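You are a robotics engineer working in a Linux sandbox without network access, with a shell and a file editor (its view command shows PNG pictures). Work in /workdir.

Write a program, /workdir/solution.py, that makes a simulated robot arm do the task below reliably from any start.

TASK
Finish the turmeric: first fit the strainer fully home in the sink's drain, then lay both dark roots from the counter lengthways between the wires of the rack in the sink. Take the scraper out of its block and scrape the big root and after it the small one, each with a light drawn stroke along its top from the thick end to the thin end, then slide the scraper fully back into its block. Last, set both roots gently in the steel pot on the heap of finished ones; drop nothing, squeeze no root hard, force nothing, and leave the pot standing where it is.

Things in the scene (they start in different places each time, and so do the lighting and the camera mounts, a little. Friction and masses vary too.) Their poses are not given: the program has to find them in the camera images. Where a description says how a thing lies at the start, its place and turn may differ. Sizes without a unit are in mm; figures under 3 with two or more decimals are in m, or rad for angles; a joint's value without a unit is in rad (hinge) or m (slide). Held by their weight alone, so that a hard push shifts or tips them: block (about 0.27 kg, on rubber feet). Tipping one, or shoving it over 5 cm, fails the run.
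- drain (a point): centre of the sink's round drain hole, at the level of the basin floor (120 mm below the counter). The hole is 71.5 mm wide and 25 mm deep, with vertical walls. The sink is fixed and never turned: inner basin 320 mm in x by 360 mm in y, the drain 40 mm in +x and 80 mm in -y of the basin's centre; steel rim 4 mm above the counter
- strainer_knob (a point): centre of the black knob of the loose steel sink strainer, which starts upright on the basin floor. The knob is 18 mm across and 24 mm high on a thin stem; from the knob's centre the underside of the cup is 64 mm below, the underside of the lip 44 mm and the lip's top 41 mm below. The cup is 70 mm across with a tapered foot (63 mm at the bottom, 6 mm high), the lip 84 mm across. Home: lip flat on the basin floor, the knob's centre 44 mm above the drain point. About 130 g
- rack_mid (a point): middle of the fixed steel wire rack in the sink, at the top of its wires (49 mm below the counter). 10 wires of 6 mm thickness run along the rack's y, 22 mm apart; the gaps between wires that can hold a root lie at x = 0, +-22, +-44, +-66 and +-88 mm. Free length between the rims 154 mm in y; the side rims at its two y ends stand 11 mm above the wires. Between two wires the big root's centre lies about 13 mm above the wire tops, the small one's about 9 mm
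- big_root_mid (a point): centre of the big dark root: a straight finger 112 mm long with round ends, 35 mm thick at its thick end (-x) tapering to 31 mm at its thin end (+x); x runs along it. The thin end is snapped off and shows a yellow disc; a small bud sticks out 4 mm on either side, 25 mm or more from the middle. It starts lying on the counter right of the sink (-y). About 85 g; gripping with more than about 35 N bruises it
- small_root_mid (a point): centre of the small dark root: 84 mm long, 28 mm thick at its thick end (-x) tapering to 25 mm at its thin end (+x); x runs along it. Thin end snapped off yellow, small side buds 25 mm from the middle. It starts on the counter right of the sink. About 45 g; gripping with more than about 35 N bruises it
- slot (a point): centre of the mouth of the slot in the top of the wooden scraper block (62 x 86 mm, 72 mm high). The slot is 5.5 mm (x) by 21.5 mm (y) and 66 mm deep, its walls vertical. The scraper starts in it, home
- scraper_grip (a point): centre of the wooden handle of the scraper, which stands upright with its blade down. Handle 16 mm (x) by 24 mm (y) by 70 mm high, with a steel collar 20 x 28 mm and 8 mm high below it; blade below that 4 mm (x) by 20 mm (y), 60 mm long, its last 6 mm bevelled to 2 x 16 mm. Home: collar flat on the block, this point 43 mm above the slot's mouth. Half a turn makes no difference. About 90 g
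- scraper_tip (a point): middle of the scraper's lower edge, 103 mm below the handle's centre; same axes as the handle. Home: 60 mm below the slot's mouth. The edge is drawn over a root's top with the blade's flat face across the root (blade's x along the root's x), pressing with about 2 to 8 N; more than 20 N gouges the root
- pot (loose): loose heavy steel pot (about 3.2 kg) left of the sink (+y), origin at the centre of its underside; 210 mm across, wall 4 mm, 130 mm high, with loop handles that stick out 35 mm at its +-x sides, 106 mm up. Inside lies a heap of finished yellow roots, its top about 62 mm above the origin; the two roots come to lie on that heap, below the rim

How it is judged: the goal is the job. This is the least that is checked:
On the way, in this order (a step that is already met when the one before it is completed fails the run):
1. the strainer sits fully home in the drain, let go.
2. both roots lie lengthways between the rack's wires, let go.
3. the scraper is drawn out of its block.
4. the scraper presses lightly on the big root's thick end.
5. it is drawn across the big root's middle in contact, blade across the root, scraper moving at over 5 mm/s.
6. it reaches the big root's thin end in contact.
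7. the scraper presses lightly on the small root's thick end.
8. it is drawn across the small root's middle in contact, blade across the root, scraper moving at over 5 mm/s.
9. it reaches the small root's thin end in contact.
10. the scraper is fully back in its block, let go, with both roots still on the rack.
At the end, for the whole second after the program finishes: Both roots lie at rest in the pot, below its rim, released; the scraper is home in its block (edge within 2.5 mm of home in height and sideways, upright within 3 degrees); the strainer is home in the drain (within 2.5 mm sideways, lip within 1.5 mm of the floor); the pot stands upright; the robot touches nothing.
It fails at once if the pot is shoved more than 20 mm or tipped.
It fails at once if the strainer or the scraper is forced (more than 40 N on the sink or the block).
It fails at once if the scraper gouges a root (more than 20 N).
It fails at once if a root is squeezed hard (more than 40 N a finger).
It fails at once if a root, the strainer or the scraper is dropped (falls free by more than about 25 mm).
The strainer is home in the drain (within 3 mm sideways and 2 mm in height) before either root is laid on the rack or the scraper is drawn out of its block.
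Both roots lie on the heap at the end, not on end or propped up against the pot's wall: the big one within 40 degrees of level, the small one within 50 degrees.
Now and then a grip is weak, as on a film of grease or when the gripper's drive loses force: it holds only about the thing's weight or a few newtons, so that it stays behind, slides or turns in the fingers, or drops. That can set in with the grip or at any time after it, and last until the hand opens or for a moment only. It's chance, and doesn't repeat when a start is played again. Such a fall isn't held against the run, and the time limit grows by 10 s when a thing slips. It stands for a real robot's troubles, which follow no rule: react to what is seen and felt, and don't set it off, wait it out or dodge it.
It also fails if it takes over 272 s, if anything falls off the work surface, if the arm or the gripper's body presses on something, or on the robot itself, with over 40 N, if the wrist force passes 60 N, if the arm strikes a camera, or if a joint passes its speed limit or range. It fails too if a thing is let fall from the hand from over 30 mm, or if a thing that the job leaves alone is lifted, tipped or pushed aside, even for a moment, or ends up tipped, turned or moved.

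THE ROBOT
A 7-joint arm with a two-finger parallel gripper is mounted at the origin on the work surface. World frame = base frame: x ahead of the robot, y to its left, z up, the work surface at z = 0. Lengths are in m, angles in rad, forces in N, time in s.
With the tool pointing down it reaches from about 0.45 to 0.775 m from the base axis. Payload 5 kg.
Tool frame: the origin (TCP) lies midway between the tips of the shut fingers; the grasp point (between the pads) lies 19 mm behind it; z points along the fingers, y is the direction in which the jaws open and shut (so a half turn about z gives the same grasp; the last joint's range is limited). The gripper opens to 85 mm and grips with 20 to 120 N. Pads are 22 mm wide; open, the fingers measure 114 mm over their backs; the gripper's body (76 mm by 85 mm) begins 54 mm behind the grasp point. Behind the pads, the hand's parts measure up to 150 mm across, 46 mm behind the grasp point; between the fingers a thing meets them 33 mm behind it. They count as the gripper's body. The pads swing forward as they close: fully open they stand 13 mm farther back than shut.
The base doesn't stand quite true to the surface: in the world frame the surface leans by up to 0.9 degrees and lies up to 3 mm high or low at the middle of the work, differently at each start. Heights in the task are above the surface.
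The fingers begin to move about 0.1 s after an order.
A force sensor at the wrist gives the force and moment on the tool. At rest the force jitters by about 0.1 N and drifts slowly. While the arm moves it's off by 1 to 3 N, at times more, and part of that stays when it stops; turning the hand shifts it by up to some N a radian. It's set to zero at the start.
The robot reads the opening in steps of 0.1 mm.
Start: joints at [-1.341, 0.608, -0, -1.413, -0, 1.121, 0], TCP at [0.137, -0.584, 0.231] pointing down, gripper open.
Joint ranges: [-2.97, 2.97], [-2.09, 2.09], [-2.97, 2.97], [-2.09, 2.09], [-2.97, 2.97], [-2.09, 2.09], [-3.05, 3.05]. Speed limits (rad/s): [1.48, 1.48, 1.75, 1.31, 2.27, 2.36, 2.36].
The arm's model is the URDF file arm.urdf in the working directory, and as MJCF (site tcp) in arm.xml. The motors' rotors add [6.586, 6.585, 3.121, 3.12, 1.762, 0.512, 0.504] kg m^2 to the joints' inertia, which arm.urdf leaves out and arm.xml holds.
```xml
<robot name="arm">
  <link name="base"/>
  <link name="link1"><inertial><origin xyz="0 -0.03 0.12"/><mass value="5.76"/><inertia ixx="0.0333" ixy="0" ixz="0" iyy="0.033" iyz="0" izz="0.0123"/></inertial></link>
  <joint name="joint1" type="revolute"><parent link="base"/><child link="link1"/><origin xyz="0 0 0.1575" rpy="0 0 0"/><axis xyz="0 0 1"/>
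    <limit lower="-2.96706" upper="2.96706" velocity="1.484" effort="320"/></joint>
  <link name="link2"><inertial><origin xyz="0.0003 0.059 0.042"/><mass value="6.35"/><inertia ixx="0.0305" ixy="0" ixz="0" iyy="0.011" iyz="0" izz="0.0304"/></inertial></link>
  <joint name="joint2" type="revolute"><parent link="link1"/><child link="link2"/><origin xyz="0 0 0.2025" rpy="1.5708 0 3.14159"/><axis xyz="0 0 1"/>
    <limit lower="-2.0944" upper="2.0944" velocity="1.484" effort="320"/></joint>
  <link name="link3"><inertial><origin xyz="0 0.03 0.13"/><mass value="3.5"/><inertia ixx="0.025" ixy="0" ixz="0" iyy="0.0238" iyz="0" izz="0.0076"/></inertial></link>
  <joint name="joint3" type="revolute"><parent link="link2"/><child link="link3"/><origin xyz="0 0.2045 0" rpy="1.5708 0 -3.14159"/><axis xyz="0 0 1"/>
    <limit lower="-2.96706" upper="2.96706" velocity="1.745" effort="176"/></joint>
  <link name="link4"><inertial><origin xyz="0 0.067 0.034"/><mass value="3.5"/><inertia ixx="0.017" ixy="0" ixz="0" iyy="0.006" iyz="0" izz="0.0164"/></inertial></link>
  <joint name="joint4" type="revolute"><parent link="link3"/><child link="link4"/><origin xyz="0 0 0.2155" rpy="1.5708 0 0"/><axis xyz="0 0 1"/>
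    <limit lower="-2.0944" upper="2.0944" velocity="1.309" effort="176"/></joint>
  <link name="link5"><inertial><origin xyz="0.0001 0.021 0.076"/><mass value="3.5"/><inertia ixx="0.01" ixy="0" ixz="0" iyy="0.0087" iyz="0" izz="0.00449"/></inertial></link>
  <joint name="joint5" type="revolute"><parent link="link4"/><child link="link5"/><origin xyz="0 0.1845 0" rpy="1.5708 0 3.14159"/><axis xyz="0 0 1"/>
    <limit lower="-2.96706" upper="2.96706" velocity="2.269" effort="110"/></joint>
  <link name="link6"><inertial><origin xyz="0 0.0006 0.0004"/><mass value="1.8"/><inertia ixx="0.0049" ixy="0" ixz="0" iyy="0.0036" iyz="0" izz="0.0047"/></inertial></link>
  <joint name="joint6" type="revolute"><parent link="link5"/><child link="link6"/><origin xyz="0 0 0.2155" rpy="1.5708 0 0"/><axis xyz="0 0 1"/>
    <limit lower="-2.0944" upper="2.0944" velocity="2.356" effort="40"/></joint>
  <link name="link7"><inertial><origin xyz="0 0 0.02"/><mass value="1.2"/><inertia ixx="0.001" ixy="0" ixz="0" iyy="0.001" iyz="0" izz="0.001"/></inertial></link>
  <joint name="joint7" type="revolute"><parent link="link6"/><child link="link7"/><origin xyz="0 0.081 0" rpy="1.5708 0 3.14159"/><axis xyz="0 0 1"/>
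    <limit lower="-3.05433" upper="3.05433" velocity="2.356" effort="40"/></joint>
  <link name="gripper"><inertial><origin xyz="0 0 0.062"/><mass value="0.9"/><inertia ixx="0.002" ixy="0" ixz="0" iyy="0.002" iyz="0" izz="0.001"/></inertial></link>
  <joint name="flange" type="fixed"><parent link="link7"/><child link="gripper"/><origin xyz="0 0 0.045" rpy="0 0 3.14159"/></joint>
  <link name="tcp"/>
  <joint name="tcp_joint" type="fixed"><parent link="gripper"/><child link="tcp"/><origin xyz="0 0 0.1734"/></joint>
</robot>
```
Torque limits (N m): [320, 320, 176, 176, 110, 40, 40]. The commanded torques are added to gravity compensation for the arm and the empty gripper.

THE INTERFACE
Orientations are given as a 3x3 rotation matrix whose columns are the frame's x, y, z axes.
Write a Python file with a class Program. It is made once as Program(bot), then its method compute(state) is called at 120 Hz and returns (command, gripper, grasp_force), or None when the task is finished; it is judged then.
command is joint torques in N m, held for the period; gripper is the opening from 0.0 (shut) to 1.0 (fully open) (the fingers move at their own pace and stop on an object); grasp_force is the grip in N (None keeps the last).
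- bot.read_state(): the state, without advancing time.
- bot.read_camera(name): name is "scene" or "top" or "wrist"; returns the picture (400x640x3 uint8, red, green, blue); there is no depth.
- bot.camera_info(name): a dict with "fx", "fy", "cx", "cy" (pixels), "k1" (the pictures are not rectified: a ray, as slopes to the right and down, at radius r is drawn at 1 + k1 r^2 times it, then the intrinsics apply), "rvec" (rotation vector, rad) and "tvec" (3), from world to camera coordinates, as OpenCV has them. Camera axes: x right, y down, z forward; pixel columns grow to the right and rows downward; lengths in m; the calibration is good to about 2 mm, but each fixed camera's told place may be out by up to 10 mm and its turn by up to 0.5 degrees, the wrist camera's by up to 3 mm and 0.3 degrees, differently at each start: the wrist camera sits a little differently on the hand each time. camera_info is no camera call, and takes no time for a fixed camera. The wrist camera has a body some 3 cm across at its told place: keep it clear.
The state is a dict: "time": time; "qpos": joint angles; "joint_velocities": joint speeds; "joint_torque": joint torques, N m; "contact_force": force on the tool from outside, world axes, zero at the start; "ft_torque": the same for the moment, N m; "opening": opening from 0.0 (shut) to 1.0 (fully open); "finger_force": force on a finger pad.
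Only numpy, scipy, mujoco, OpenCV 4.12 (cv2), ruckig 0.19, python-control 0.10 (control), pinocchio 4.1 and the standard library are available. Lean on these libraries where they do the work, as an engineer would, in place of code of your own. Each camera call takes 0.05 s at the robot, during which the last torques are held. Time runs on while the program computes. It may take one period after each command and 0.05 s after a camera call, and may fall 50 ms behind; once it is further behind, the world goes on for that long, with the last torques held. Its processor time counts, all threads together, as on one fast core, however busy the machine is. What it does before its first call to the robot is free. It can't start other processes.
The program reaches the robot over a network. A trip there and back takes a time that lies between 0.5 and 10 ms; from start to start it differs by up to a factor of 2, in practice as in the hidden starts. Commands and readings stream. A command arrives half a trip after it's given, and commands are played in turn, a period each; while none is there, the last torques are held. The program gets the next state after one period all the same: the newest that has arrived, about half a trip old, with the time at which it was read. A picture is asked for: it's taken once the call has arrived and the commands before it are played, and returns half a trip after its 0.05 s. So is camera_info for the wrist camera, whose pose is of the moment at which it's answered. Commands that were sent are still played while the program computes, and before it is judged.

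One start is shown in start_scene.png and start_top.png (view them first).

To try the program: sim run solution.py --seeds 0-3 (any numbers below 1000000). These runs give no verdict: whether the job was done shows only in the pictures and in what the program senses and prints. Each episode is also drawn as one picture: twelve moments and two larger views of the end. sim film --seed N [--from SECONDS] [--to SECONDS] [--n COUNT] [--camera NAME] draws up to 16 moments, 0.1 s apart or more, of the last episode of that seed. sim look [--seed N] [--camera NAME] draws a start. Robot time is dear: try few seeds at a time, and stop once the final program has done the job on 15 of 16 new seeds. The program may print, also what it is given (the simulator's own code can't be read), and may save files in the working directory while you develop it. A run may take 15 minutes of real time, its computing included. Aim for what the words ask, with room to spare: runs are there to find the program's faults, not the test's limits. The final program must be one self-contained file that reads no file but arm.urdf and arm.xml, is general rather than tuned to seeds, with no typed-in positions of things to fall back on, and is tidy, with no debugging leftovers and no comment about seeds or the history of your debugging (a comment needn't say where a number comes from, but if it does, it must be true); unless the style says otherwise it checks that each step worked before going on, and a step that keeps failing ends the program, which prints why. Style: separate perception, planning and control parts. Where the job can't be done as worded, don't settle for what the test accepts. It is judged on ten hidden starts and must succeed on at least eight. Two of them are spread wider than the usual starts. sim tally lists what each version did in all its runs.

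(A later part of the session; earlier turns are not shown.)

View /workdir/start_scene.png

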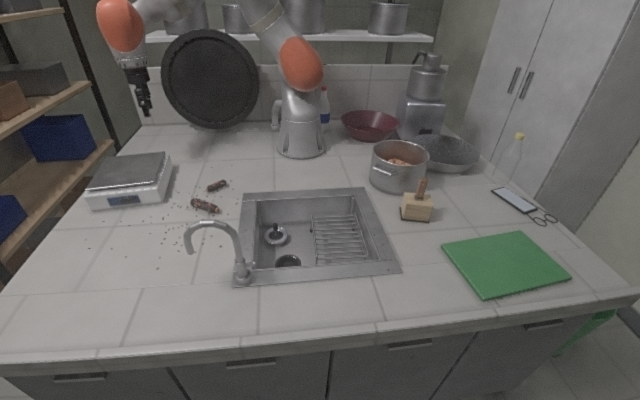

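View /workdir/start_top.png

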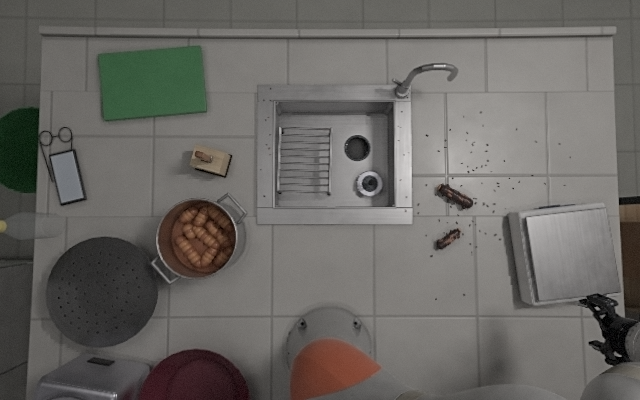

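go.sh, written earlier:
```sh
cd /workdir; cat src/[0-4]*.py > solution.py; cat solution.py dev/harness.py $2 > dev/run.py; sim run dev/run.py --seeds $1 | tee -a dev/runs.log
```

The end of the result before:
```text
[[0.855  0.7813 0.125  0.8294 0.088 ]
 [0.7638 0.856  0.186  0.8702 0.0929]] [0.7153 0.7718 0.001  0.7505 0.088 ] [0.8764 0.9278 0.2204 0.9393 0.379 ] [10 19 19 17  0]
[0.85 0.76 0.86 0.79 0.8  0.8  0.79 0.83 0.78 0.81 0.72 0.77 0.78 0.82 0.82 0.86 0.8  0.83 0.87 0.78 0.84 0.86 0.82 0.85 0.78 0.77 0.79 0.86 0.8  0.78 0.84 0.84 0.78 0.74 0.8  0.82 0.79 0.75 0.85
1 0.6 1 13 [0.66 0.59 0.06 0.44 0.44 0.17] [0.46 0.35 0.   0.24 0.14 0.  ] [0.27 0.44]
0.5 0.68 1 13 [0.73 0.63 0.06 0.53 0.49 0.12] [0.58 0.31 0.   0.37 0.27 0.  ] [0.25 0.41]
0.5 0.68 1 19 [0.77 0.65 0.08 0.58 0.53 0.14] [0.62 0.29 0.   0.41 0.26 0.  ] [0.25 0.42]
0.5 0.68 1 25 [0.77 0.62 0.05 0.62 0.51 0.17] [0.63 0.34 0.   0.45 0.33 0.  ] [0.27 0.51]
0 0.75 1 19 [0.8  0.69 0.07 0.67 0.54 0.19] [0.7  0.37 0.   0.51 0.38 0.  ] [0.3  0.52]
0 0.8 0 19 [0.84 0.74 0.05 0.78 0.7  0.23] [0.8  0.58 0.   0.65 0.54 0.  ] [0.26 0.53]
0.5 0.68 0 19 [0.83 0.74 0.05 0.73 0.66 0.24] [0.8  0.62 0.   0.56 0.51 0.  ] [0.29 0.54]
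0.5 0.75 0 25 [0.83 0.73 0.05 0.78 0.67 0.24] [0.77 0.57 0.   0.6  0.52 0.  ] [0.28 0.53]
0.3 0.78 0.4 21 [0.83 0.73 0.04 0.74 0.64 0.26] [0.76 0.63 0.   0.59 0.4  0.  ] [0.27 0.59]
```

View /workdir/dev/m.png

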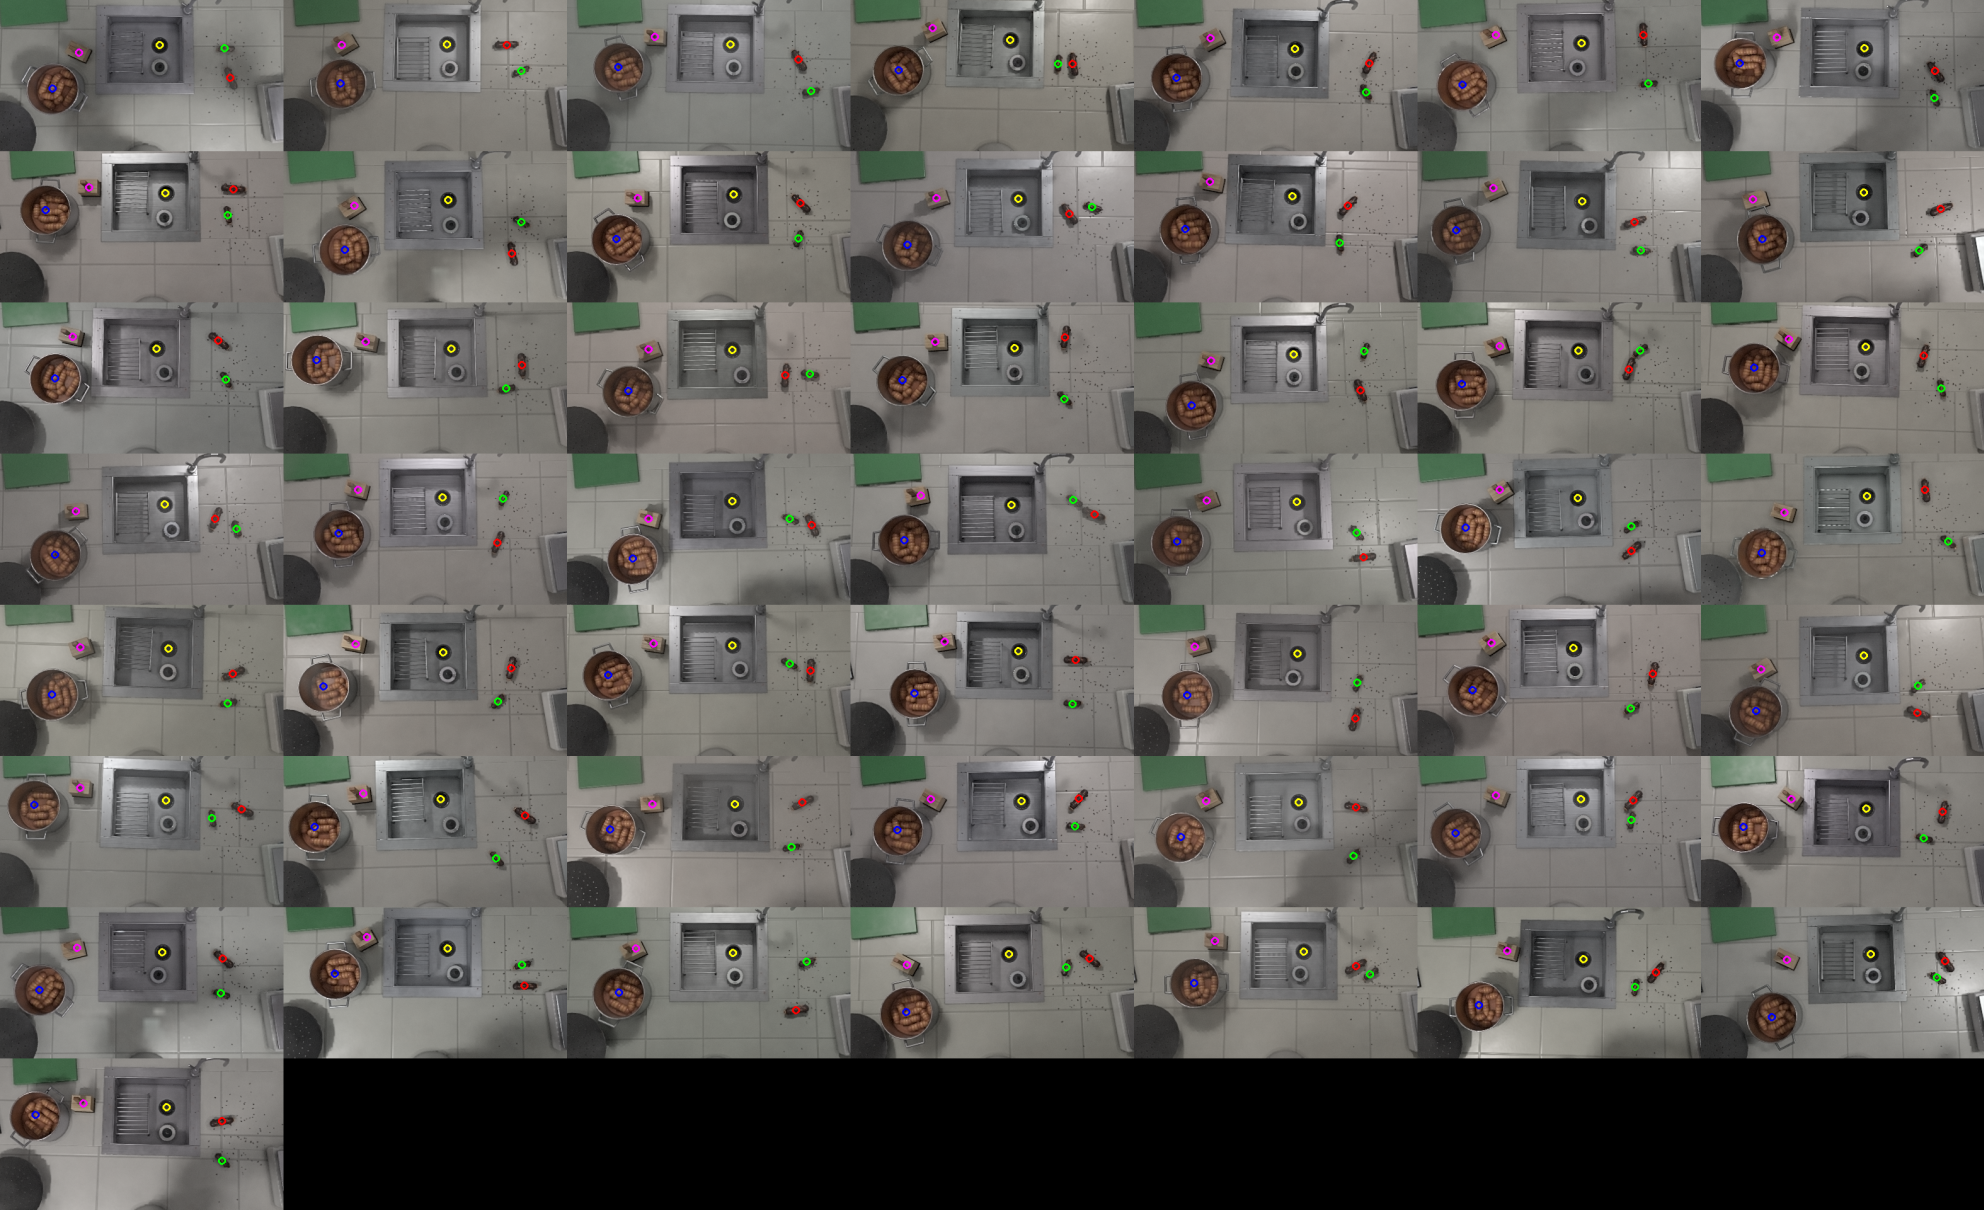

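```bash
cd /workdir; dev/py - <<'E'
from ed import *
sub(1,"return dark * np.maximum(tinted, 0.6 * cv2.dilate(tinted, np.ones((7, 7), np.uint8)))","return dark * tinted")
sub(1,"(self.red - 0.004) / 0.014","(self.red - 0.003) / 0.014")
block(1,"        glow = (self.red","        return cv2.morphologyEx(dull",'''        stained = self.yellow[self.red > 0.06]
        heap = np.float32(max(np.median(stained) if stained.size else 0, 0.03))
        dull = np.clip((0.8 - self.yellow / heap) / 0.24, 0, 1)
        speck = cv2.getStructuringElement(cv2.MORPH_ELLIPSE, (19, 19))
''')
sub(3,'''        return self.fit_root_in(views, name)

''','''        if not self.roots_told_apart:
            self.tell_roots_apart(views)
        return self.fit_root_in(views, name)

    def tell_roots_apart(self, views):
        """Confirm from close by that the root taken for the big one is the big one."""
        scene = self.scene
        big, small = scene.roots.values()
        self.roots_told_apart = True
        as_big, as_small = (spot_root(views, root, big.centre, 0.1, [small], scene.pot)[0]
                            for root in (big, small))
        if as_small > as_big + 0.17:
            scene.roots = {big.name: big.at(small.centre, small.axis),
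                           small.name: small.at(big.centre, big.axis)}
            raise StepFailed("the two roots were mistaken for each other")

''')
sub(3,"        self.carried = None    #","        self.roots_told_apart = False\n        self.carried = None    #")
sub(3,"if score < 0.33:","if score < 0.4:")
sub(3,"for along in (0, -0.02, 0.02):","for along in (0, -0.02, 0.02, 0.032):")
E
dev/py dev/t6.py swarthy | head -2
cat > dev/i_weak.py <<'E'

_D=[];_d=Arm.draw
def _draw(s,*a,**k):
    _D.append(_T[0]);return (yield from _d(s,*a,**k))
Arm.draw=_draw
_P2=Program
class Program(_P2):
    w=None;over=False
    def compute(s,st):
        r=super().compute(st);k=int(s.id)%2
        if r and len(_D)>k and st['time']>_D[k]+1.5 and not s.over:
            if s.arm.finger_order>0:s.over=True;print('INJECT over')
            else:
                if s.w is None:s.w=st['opening'];print('INJECT weak')
                s.w+=np.clip(st['finger_force']-2.2,-3,12)*2e-5*(1 if st['finger_force']>2.2 else 4);r=(r[0],s.w,r[2])
        return r
E
(bash dev/go.sh 517,544,546,522 dev/i_weak.py)
```

```text
[[0.855  0.7955 0.1682 0.8529 0.048 ]
 [0.7638 0.8742 0.2631 0.9033 0.0446]] [0.7153 0.7955 0.1003 0.8186 0.0321] [0.8764 0.9594 0.2758 0.9649 0.3474] [10  0 19 24 21]
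seed 517: ran (87.08 s, 0.43 s of it while the program computed)
  peaks (forces smoothed over 0.04 s; joint_speed as a share of its limit): {'wrist_N': 7.98, 'joint_speed': 0.74}
  printed:
    [0.0 v-1] id 5298
    [76.7 v30] INJECT weak
    [81.8 v31] Setback in scraping the roots: the grip on the scraper is weak.
    [84.6 v33] Setback in scraping the roots: the scraper's handle is not to be seen between the fingers.
    [85.0 v34] Setback in scraping the roots: the scraper's handle is not to be seen between the fingers.
    [85.3 v35] Setback in scraping the roots: the scraper's handle is not to be seen between the fingers.
    [85.7 v36] Setback in scraping the roots: the scraper's handle is not to be seen between the fingers.
    [85.7 v36] Stopped: 5 tries failed at scraping the roots: the scraper's handle is not to be seen between the fingers
seed 544: ran (95.72 s, 0.51 s of it while the program computed)
  peaks (forces smoothed over 0.04 s; joint_speed as a share of its limit): {'wrist_N': 7.79, 'joint_speed': 0.7}
  printed:
    [0.0 v-1] id 9303
    [86.7 v32] INJECT weak
    [90.3 v33] Setback in scraping the roots: the grip on the scraper is weak.
    [93.2 v35] Setback in scraping the roots: the scraper's handle is not to be seen between the fingers.
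    [93.6 v36] Setback in scraping the roots: the scraper's handle is not to be seen between the fingers.
    [94.0 v37] Setback in scraping the roots: the scraper's handle is not to be seen between the fingers.
    [94.4 v38] Setback in scraping the roots: the scraper's handle is not to be seen between the fingers.
    [94.4 v38] Stopped: 5 tries failed at scraping the roots: the scraper's handle is not to be seen between the fingers
seed 546: ran (231.47 s, 0.99 s of it while the program computed)
  peaks (forces smoothed over 0.04 s; joint_speed as a share of its limit): {'wrist_N': 7.66, 'joint_speed': 0.7}
  printed:
    [0.0 v-1] id 9308
    [49.5 v21] Setback in laying the roots on the rack: the grip on the small root is weak.
    [86.3 v34] INJECT weak
    [91.3 v35] Setback in scraping the roots: the grip on the scraper is weak.
    [114.5 v53] Setback in scraping the roots: the scraper does not go into its slot.
    [136.4 v70] Setback in scraping the roots: the scraper does not go into its slot.
    [143.2 v72] INJECT over
    [229.9 v103] Done: the strainer and the scraper are home and both scraped roots are in the pot.
seed 522: ran (111.43 s, 0.58 s of it while the program computed)
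  peaks (forces smoothed over 0.04 s; joint_speed as a share of its limit): {'wrist_N': 7.25, 'joint_speed': 0.7}
  printed:
    [0.0 v-1] id 4061
    [34.7 v13] Setback in laying the roots on the rack: it slipped out of the fingers.
    [97.4 v35] INJECT weak
    [101.0 v36] Setback in scraping the roots: the scraper slid 15 mm in the fingers.
    [107.2 v38] Setback in scraping the roots: it slipped out of the fingers.
    [107.2 v38] INJECT over
    [110.1 v40] Stopped: the scraper fell out of the hand, and cannot be taken up lying down
seed 517 drawn, picture: /workdir/pics/film_32_517.png
seed 522 drawn, picture: /workdir/pics/film_32_522.png
seed 544 drawn, picture: /workdir/pics/film_32_544.png
seed 546 drawn, picture: /workdir/pics/film_32_546.png
4 run
```

```bash
cd /workdir; for i in 5298 9303 4061 9308; do grep -A14 "INJECT weak" dev/data/$i.txt | cut -c1-150; done; dev/py -c "
from lib import *
L,A=load(5298);L,B=load(9303);L,D=load(4061);L,C=load(9308);trace(L,85,105);sheet(A[31:34]+B[33:36]+D[36:39]+[D[40]]+C[35:41],8,crop=(110,380,260,390),z=1.9)"
```

View /workdir/dev/m.png

```text
[76.7 v30] >>> INJECT weak
[81.1 v30] draw 0.9923 moved [ 0.0016  0.0803 -0.0087] Fz 0.7..6.3 Fxy 2.1 ff 59.4 open 0.0159
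[81.8 v31] scraper True [-0.      0.     -0.0163] edge [0.0007 0.     0.0867] slip 0.0044 [0.389 0.744] None
[81.8 v31] >>> Setback in scraping the roots: the grip on the scraper is weak.
[82.1 v32] scraper True [-0.      0.     -0.0163] edge [0.0007 0.     0.0867] slip 0.0044 [0.389 0.744] None
[84.6 v33] scraper False [-0.      0.     -0.0163] edge [0.0007 0.     0.0867] slip 0.0044 None None
[84.6 v33] >>> Setback in scraping the roots: the scraper's handle is not to be seen between the fingers.
[85.0 v34] scraper False [-0.      0.     -0.0163] edge [0.0007 0.     0.0867] slip 0.0044 None None
[85.0 v34] >>> Setback in scraping the roots: the scraper's handle is not to be seen between the fingers.
[85.3 v35] scraper False [-0.      0.     -0.0163] edge [0.0007 0.     0.0867] slip 0.0044 None None
[85.3 v35] >>> Setback in scraping the roots: the scraper's handle is not to be seen between the fingers.
[85.7 v36] scraper False [-0.      0.     -0.0163] edge [0.0007 0.     0.0867] slip 0.0044 None None
[85.7 v36] >>> Setback in scraping the roots: the scraper's handle is not to be seen between the fingers.
[85.7 v36] >>> Stopped: 5 tries failed at scraping the roots: the scraper's handle is not to be seen between the fingers
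[86.7 v32] >>> INJECT weak
[89.6 v32] draw 0.9895 moved [-0.0006  0.0587 -0.0067] Fz 0.8..6.2 Fxy 2.1 ff 59.2 open 0.0159
[90.3 v33] scraper True [ 0.0001  0.     -0.0088] edge [0.0007 0.     0.0942] slip 0.0032 [0.38 0.72] None
[90.3 v33] >>> Setback in scraping the roots: the grip on the scraper is weak.
[90.7 v34] scraper True [0.0005 0.     0.0033] edge [0.0011 0.     0.1063] slip 0.0153 [0.355 0.662] None
[93.2 v35] scraper False [0.0005 0.     0.0033] edge [0.0011 0.     0.1063] slip 0.0153 None None
[93.2 v35] >>> Setback in scraping the roots: the scraper's handle is not to be seen between the fingers.
[93.6 v36] scraper False [0.0005 0.     0.0033] edge [0.0011 0.     0.1063] slip 0.0153 None None
[93.6 v36] >>> Setback in scraping the roots: the scraper's handle is not to be seen between the fingers.
[94.0 v37] scraper False [0.0005 0.     0.0033] edge [0.0011 0.     0.1063] slip 0.0153 None None
[94.0 v37] >>> Setback in scraping the roots: the scraper's handle is not to be seen between the fingers.
[94.4 v38] scraper False [0.0005 0.     0.0033] edge [0.0011 0.     0.1063] slip 0.0153 None None
[94.4 v38] >>> Setback in scraping the roots: the scraper's handle is not to be seen between the fingers.
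[94.4 v38] >>> Stopped: 5 tries failed at scraping the roots: the scraper's handle is not to be seen between the fingers
[97.4 v35] >>> INJECT weak
[100.3 v35] draw 0.9706 moved [-0.0012  0.0588 -0.0073] Fz 0.5..6.5 Fxy 1.8 ff 59.5 open 0.0159
[101.0 v36] scraper True [0.0004 0.     0.0031] edge [0.0002 0.     0.1061] slip 0.0151 [0.345 0.644] None
[101.0 v36] >>> Setback in scraping the roots: the scraper slid 15 mm in the fingers.
[101.3 v37] scraper True [0.0004 0.     0.0031] edge [0.0002 0.     0.1061] slip 0.0151 [0.345 0.644] None
[104.1 v38] scraper True [0.0262 0.     0.0207] edge [0.1193 0.     0.0647] slip 0.1222 [0.088 0.489] None
[107.2 v38] slide_down None moved [ 0.      0.     -0.0155] Fz -0.3..0.7 Fxy 0.5 ff 0.0 open 0.0082
[107.2 v38] >>> Setback in scraping the roots: it slipped out of the fingers.
[107.2 v38] >>> INJECT over
[110.1 v40] fit_block P[0.6092 0.3705 0.0785] yaw-2.940 z[0. 0.] q0.82
[110.1 v40] scraper_rise None q0.17
[110.1 v40] >>> Stopped: the scraper fell out of the hand, and cannot be taken up lying down
[86.3 v34] >>> INJECT weak
[90.6 v34] draw 1.0000 moved [ 0.0016  0.0803 -0.0089] Fz 1.0..6.3 Fxy 1.8 ff 62.1 open 0.0159
[91.3 v35] scraper True [ 0.      0.     -0.0087] edge [-0.0004  0.      0.0943] slip 0.0033 [0.366 0.709] None
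[91.3 v35] >>> Setback in scraping the roots: the grip on the scraper is weak.
[91.7 v36] scraper True [ 0.      0.     -0.0087] edge [-0.0004  0.      0.0943] slip 0.0033 [0.366 0.708] None
[93.7 v37] scraper True [0.0013 0.     0.0326] edge [-0.0039  0.      0.1355] slip 0.0447 [0.297 0.518] None
[94.4 v37] slide_down None moved [ 0.      0.     -0.0008] Fz 3.3..4.9 Fxy 0.7 ff 3.0 open 0.0159
[94.7 v38] scraper True [0.0013 0.     0.0326] edge [-0.0039  0.      0.1355] slip 0.0447 [0.299 0.518] None
[95.1 v39] scraper True [0.0017 0.     0.0307] edge [-0.0045  0.      0.1335] slip 0.0427 [0.299 0.52 ] 0.06978228659188619
[95.5 v39] slide_up None moved [-0.     0.     0.009] Fz -1.4..5.1 Fxy 0.6 ff 2.4 open 0.0160
[97.2 v39] slide_down None moved [ 0.      0.     -0.0093] Fz -0.2..5.5 Fxy 0.5 ff 2.9 open 0.0160
[97.5 v40] scraper True [0.0017 0.     0.0307] edge [-0.0045  0.      0.1335] slip 0.0427 [0.299 0.52 ] None
[97.9 v41] scraper True [0.0017 0.     0.0304] edge [-0.005   0.      0.1332] slip 0.0425 [0.3  0.52] 0.06978228659188619
[98.3 v41] slide_up None moved [0.    0.    0.009] Fz -0.5..6.1 Fxy 0.7 ff 2.5 open 0.0160
[99.8 v41] slide_down None moved [ 0.      0.     -0.0093] Fz -0.6..5.3 Fxy 0.7 ff 2.8 open 0.0160
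```

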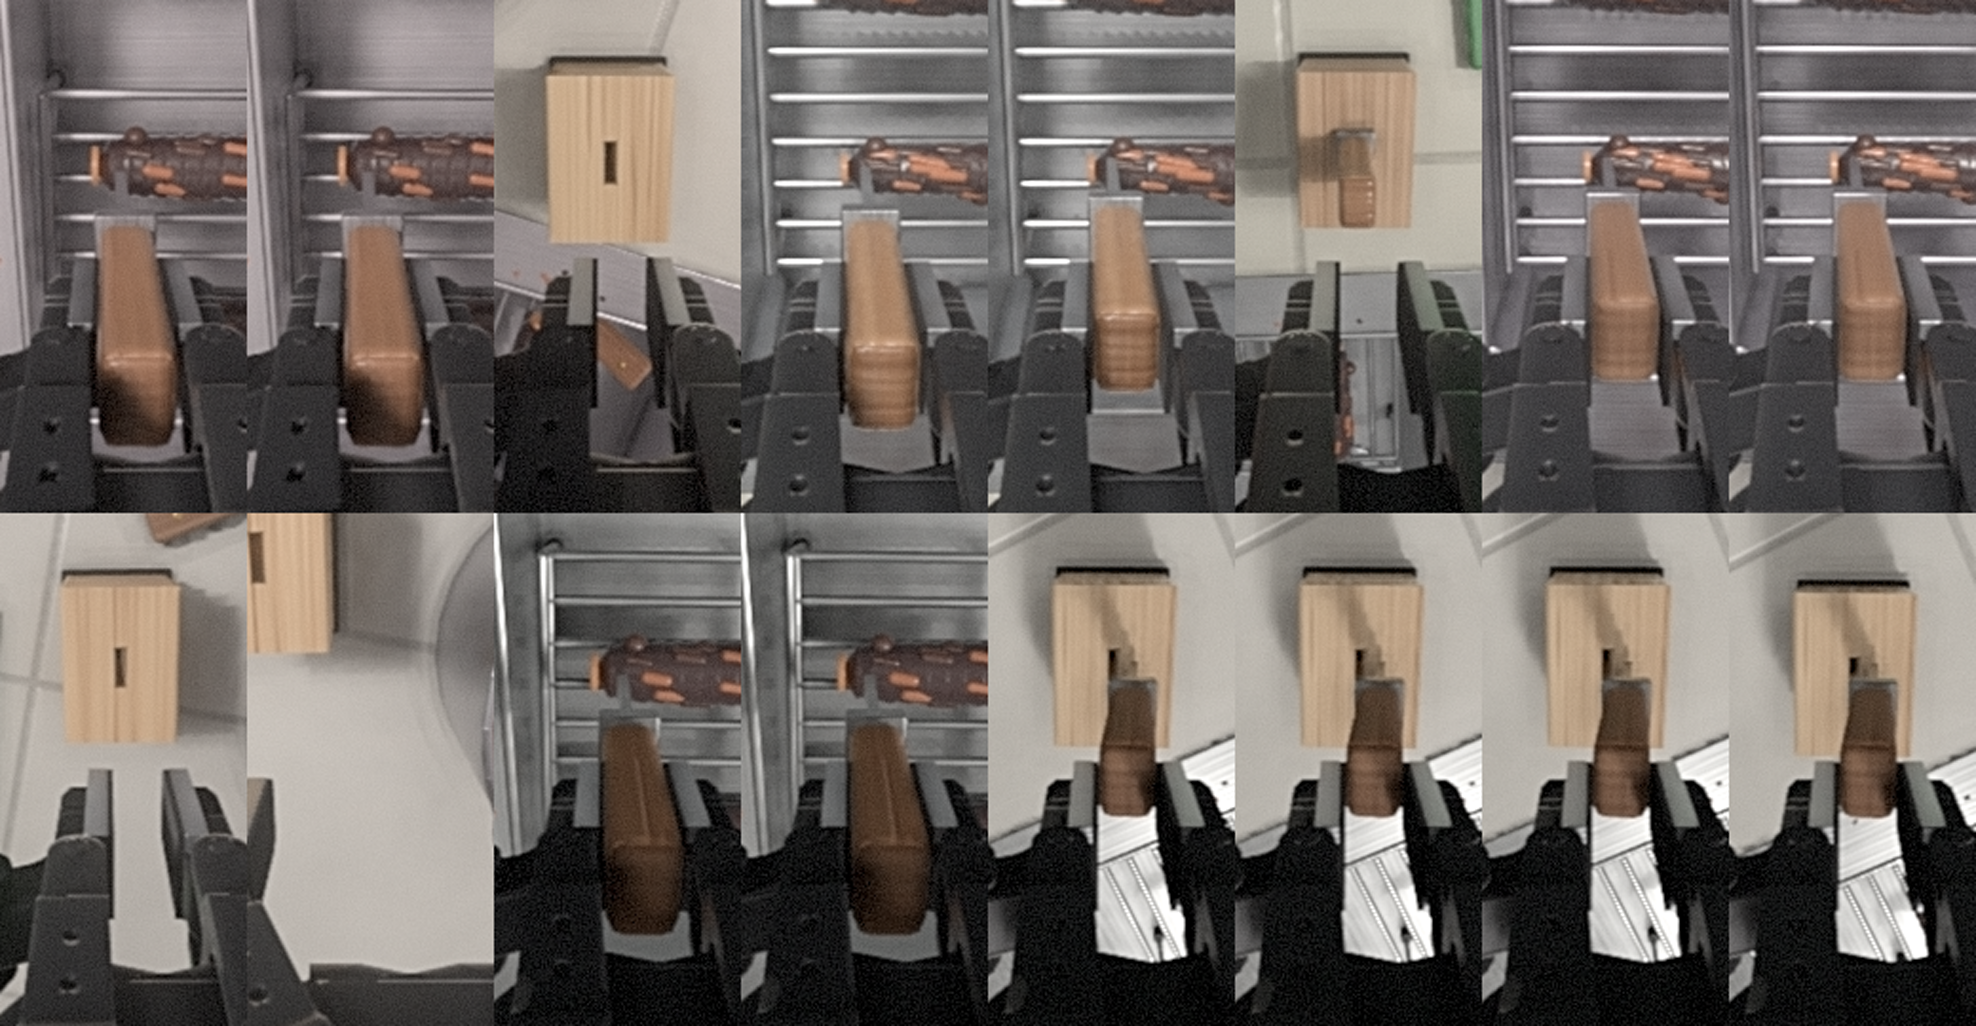

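```bash
cd /workdir; dev/py - <<'E'
from ed import *
sub(2,'''        path = path_between(self.target, goal)
        count''','''        if self.held_width and (self.slipping or self.grip_weak):
            acceleration = min(acceleration, 0.4)
        path = path_between(self.target, goal)
        count''')
sub(2,"        self.coasting = False\n\n    @property","        self.slipping = False   # set once the load is seen to slide; it is then carried gently\n        self.coasting = False\n\n    @property")
sub(2,"        self.grip_force = force\n","        self.grip_force, self.slipping = force, False\n")
sub(3,'''        if self.scraper.slip > 0.005:
''','''        if self.scraper.slip > 0.005:
            self.arm.slipping = True
''')
sub(3,'''        for offset in ((0, 0), (0, 0), (0, 0.004), (0, -0.004), (0.002, 0), (-0.002, 0),
                       (0, 0.008), (0, -0.008)):
''','''        for miss, offset in enumerate(SLOT_SEARCH):
''')
sub(3,"LOOKING_OPENING = 0.06\n","SLOT_SEARCH = [(0, 0)] * 3 + [(0, 0.004), (0, -0.004), (0.0025, 0), (-0.0025, 0)]\nLOOKING_OPENING = 0.06\n")
sub(3,'''resting_on=slot.p[2])
''','''resting_on=slot.p[2])
                if miss == 1:
                    yield from self.deepen_grip()
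''')
sub(3,"    def stow_scraper",'''    def deepen_grip(self):
        """With the scraper standing upright on its edge, take back what slid through the fingers."""
        arm, scraper = self.arm, self.scraper
        slide = scraper.pose.p[2] - scraper.first.p[2]
        if slide > 0.02 and (arm.target @ scraper.pose).R[2, 2] > np.cos(0.05):
            yield from arm.release(0.0015)
            yield from arm.move(arm.target.shifted((0.003 - slide) * UP), speed=0.04)
            yield from arm.grip(2 * HANDLE_HALF[0], SCRAPER_GRIP)
            yield from self.watch_scraper(resting_on=self.scene.slot.p[2])

    def stow_scraper''')
s=open('dev/i_weak.py').read()
s=s.replace("s.w+=np.clip(st['finger_force']-2.2,-3,12)*2e-5*(1 if st['finger_force']>2.2 else 4)","s.w+=(st['finger_force']-2.5)*2.2e-6")
open('dev/i_weak.py','w').write(s.replace('_D[k]+1.5','_D[k]+.2'))
open('dev/i_slide.py','w').write('''
_st=Job.stow_scraper;_n=[]
def _stow(j):
    if not j.unscraped and not _n:
        _n.append(1);a=j.arm;slot=j.scene.slot
        g=Pose(slot.apply((0.015,0,.01+HANDLE_TO_EDGE)),slot.R)@j.scraper.pose.inverse()
        yield from j.carry_scraper(g);yield from a.tare();yield from a.touch(.02,.008);yield from a.release(.0012)
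        yield from a.move(a.target.shifted(.036*UP),.04);yield from a.grip(.016,60);yield from a.move(a.target.shifted(.02*UP));print('INJECT slid, slot misplaced')
        j.scene.slot=slot.shifted(.0032*slot.R[:,0])
    yield from _st(j)
Job.stow_scraper=_stow
''')
E
bash dev/go.sh 517,544 dev/i_weak.py; bash dev/go.sh 522 dev/i_slide.py; for i in 5298 9303 4061; do grep -A24 "INJECT [ws]" dev/data/$i.txt | cut -c1-150; done
```

```text
seed 517: ran (197.47 s, 1.01 s of it while the program computed)
  peaks (forces smoothed over 0.04 s; joint_speed as a share of its limit): {'wrist_N': 51.16, 'joint_speed': 0.72}
  printed:
    [0.0 v-1] id 5298
    [75.3 v30] INJECT weak
    [81.8 v31] Setback in scraping the roots: the grip on the scraper is weak.
    [92.3 v34] INJECT over
    [153.2 v55] Setback in setting the roots in the pot: the big root slid in the fingers.
    [160.2 v55] Setback in setting the roots in the pot: the hand met something on its way.
    [160.7 v55] Setback in setting the roots in the pot: the hand met something on its way.
    [195.9 v69] Done: the strainer and the scraper are home and both scraped roots are in the pot.
seed 544: ran (179.47 s, 1.02 s of it while the program computed)
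  peaks (forces smoothed over 0.04 s; joint_speed as a share of its limit): {'wrist_N': 7.92, 'joint_speed': 0.76}
  printed:
    [0.0 v-1] id 9303
    [84.8 v32] INJECT weak
    [89.8 v33] Setback in scraping the roots: the grip on the scraper is weak.
    [100.5 v36] INJECT over
    [177.9 v65] Done: the strainer and the scraper are home and both scraped roots are in the pot.
seed 517 drawn, picture: /workdir/pics/film_34_517.png
seed 544 drawn, picture: /workdir/pics/film_34_544.png
2 run
seed 522: ran (148.68 s, 0.82 s of it while the program computed)
  peaks (forces smoothed over 0.04 s; joint_speed as a share of its limit): {'wrist_N': 31.31, 'joint_speed': 0.7}
  printed:
    [0.0 v-1] id 4061
    [100.2 v33] INJECT slid, slot misplaced
    [107.0 v38] Setback in scraping the roots: the hand met something on its way.
    [107.5 v38] Setback in scraping the roots: the hand met something on its way.
    [147.1 v55] Done: the strainer and the scraper are home and both scraped roots are in the pot.
seed 522 drawn, picture: /workdir/pics/film_35_522.png
1 run
[75.3 v30] >>> INJECT weak
[80.9 v30] draw 1.0000 moved [ 0.0016  0.0802 -0.0063] Fz 2.6..6.3 Fxy 1.7 ff 59.4 open 0.0159
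[81.8 v31] scraper True [ 0.     0.    -0.012] edge [0.    0.    0.091] slip 0.0000 [0.384 0.732] None
[81.8 v31] >>> Setback in scraping the roots: the grip on the scraper is weak.
[82.1 v32] scraper True [ 0.     0.    -0.012] edge [0.    0.    0.091] slip 0.0000 [0.385 0.731] None
[85.2 v33] scraper True [ 0.     0.    -0.012] edge [0.    0.    0.091] slip 0.0000 [0.383 0.731] None
[92.0 v33] slide_down None moved [-0.0003 -0.0001 -0.0691] Fz -0.1..6.4 Fxy 1.5 ff 3.6 open 0.0159
[92.3 v34] scraper True [ 0.     0.    -0.012] edge [0.    0.    0.091] slip 0.0000 [0.385 0.731] None
[92.3 v34] >>> INJECT over
[97.4 v36] spot_root 0.8636 big c[ 0.5845  0.1047 -0.0342] a[0. 1. 0.] q0.00
[97.4 v36] disc_colour 0.0078 q0.00
[97.4 v36] disc_colour 0.0761 q0.00
[97.4 v36] fit_root big c[ 0.5836  0.1049 -0.0343] a[ 0.04  1.   -0.  ] q0.79
[97.4 v36] spot_root 0.8362 sma c[ 0.4975  0.1064 -0.0389] a[0.17 0.98 0.  ] q0.00
[97.4 v36] disc_colour 0.0061 q0.00
[97.4 v36] disc_colour 0.0633 q0.00
[97.4 v36] fit_root sma c[ 0.4965  0.1056 -0.0395] a[0.06 1.   0.  ] q0.86
[100.8 v38] fit_block P[0.5811 0.3097 0.0709] yaw-2.818 z[0. 0.] q0.86
[100.8 v38] scraper_rise -0.0019 q0.73
[103.8 v38] grip None moved [0. 0. 0.] Fz -0.3..1.8 Fxy 2.2 ff 58.6 open 0.0153
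[104.6 v39] slide_up None moved [0.     0.     0.0131] Fz -2.2..1.7 Fxy 1.0 ff 58.7 open 0.0153
[105.0 v40] scraper True [ 0.     0.    -0.012] edge [0.    0.    0.091] slip 0.0000 [0.375 0.707] None
[106.7 v40] slide_up None moved [ 0.     -0.      0.0572] Fz -1.7..-0.3 Fxy 0.8 ff 58.4 open 0.0153
[107.0 v41] scraper True [ 0.     0.    -0.012] edge [0.    0.    0.091] slip 0.0000 [0.375 0.707] None
[109.8 v42] scraper True [ 0.     0.    -0.012] edge [0.    0.    0.091] slip 0.0000 [0.375 0.707] None
[84.8 v32] >>> INJECT weak
[88.9 v32] draw 1.0000 moved [-0.0012  0.0588 -0.0038] Fz 3.0..6.2 Fxy 2.1 ff 59.3 open 0.0159
[89.8 v33] scraper True [ 0.     0.    -0.012] edge [0.    0.    0.091] slip 0.0000 [0.389 0.736] None
[89.8 v33] >>> Setback in scraping the roots: the grip on the scraper is weak.
[90.1 v34] scraper True [ 0.     0.    -0.012] edge [0.    0.    0.091] slip 0.0000 [0.389 0.736] None
[93.5 v35] scraper True [ 0.     0.    -0.012] edge [0.    0.    0.091] slip 0.0000 [0.389 0.735] None
[100.2 v35] slide_down None moved [-0.     -0.     -0.0687] Fz -0.7..6.6 Fxy 1.0 ff 3.7 open 0.0159
[100.5 v36] scraper True [ 0.     0.    -0.012] edge [0.    0.    0.091] slip 0.0000 [0.389 0.737] None
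[100.5 v36] >>> INJECT over
[105.7 v38] spot_root 0.8711 big c[ 0.6006  0.0776 -0.0303] a[0. 1. 0.] q0.00
[105.7 v38] disc_colour 0.0060 q0.00
[105.7 v38] disc_colour 0.0766 q0.00
[105.7 v38] fit_root big c[ 0.5995  0.0783 -0.0315] a[-0.01  1.    0.  ] q0.72
[105.7 v38] spot_root 0.8525 sma c[ 0.5131  0.0772 -0.038 ] a[0. 1. 0.] q0.00
[105.7 v38] disc_colour 0.0066 q0.00
[105.7 v38] disc_colour 0.0593 q0.00
[105.7 v38] fit_root sma c[ 0.5119  0.0768 -0.0384] a[0.03 1.   0.  ] q0.88
[109.2 v40] fit_block P[0.6225 0.3267 0.0768] yaw3.109 z[0. 0.] q0.85
[109.2 v40] scraper_rise -0.0023 q0.58
[112.3 v40] grip None moved [0. 0. 0.] Fz -0.3..3.0 Fxy 0.7 ff 58.6 open 0.0153
[113.1 v41] slide_up None moved [0.     0.     0.0131] Fz -2.0..2.4 Fxy 0.8 ff 58.5 open 0.0153
[113.4 v42] scraper True [ 0.     0.    -0.012] edge [0.    0.    0.091] slip 0.0000 [0.388 0.733] None
[115.2 v42] slide_up None moved [0.     0.     0.0572] Fz -1.9..0.1 Fxy 1.2 ff 58.4 open 0.0153
[115.5 v43] scraper True [ 0.     0.    -0.012] edge [0.    0.    0.091] slip 0.0000 [0.387 0.733] None
[118.4 v44] scraper True [ 0.     0.    -0.012] edge [0.    0.    0.091] slip 0.0000 [0.387 0.735] None
[100.2 v33] >>> INJECT slid, slot misplaced
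[100.5 v34] scraper True [0.001  0.     0.0215] edge [-0.0006  0.      0.1245] slip 0.0335 [0.314 0.566] None
[103.1 v34] slide_down None moved [ 0.      0.     -0.0202] Fz -0.0..4.4 Fxy 0.7 ff 59.9 open 0.0140
[103.4 v35] scraper True [0.001  0.     0.0215] edge [-0.0006  0.      0.1245] slip 0.0335 [0.312 0.566] None
[103.8 v36] scraper True [0.0003 0.     0.0233] edge [-0.0002  0.      0.1263] slip 0.0353 [0.313 0.565] 0.07706597677277979
[104.2 v36] slide_up None moved [0.    0.    0.009] Fz -0.1..6.8 Fxy 0.5 ff 59.9 open 0.0140
[105.7 v36] slide_down None moved [ 0.      0.     -0.0091] Fz -0.5..4.5 Fxy 0.5 ff 59.9 open 0.0140
[106.0 v37] scraper True [0.0003 0.     0.0233] edge [-0.0002  0.      0.1263] slip 0.0353 [0.313 0.566] None
[106.4 v38] scraper True [0.0003 0.     0.0233] edge [-0.0002  0.      0.1263] slip 0.0353 [0.313 0.565] 0.07706597677277979
[107.0 v38] >>> Setback in scraping the roots: the hand met something on its way.
[107.5 v38] >>> Setback in scraping the roots: the hand met something on its way.
[109.6 v40] fit_block P[0.6087 0.3689 0.0787] yaw-2.955 z[0. 0.] q0.86
[109.6 v40] scraper_rise -0.0044 q0.60
[111.5 v41] fit_pot [0.4055 0.3894 0.1358] q1.00
[115.0 v43] spot_root 0.8318 big c[ 0.5742  0.1008 -0.0309] a[0. 1. 0.] q0.00
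[115.0 v43] disc_colour 0.0103 q0.00
[115.0 v43] disc_colour 0.0645 q0.00
[115.0 v43] fit_root big c[ 0.5723  0.102  -0.0338] a[-0.01  1.   -0.  ] q0.86
[118.3 v43] touch False moved [ 0.     0.    -0.022] Fz -0.5..0.8 Fxy 0.8 ff 0.0 open 0.0490
[118.9 v43] grip None moved [0. 0. 0.] Fz -0.2..5.3 Fxy 1.6 ff 24.1 open 0.0325
[120.1 v45] heldroot True big c[ 0.002  0.    -0.012] a[1. 0. 0.] slip 0.0000
[123.3 v46] heldroot True big c[ 0.002  0.    -0.012] a[1. 0. 0.] slip 0.0000
[126.3 v46] slide_down None moved [-0.     -0.     -0.0166] Fz -0.5..6.1 Fxy 1.2 ff 24.5 open 0.0325
[129.6 v48] spot_root 0.8298 big c[0.3821 0.4086 0.0797] a[0.77 0.64 0.  ] q0.00
[129.6 v48] disc_colour 0.0591 q0.00
```

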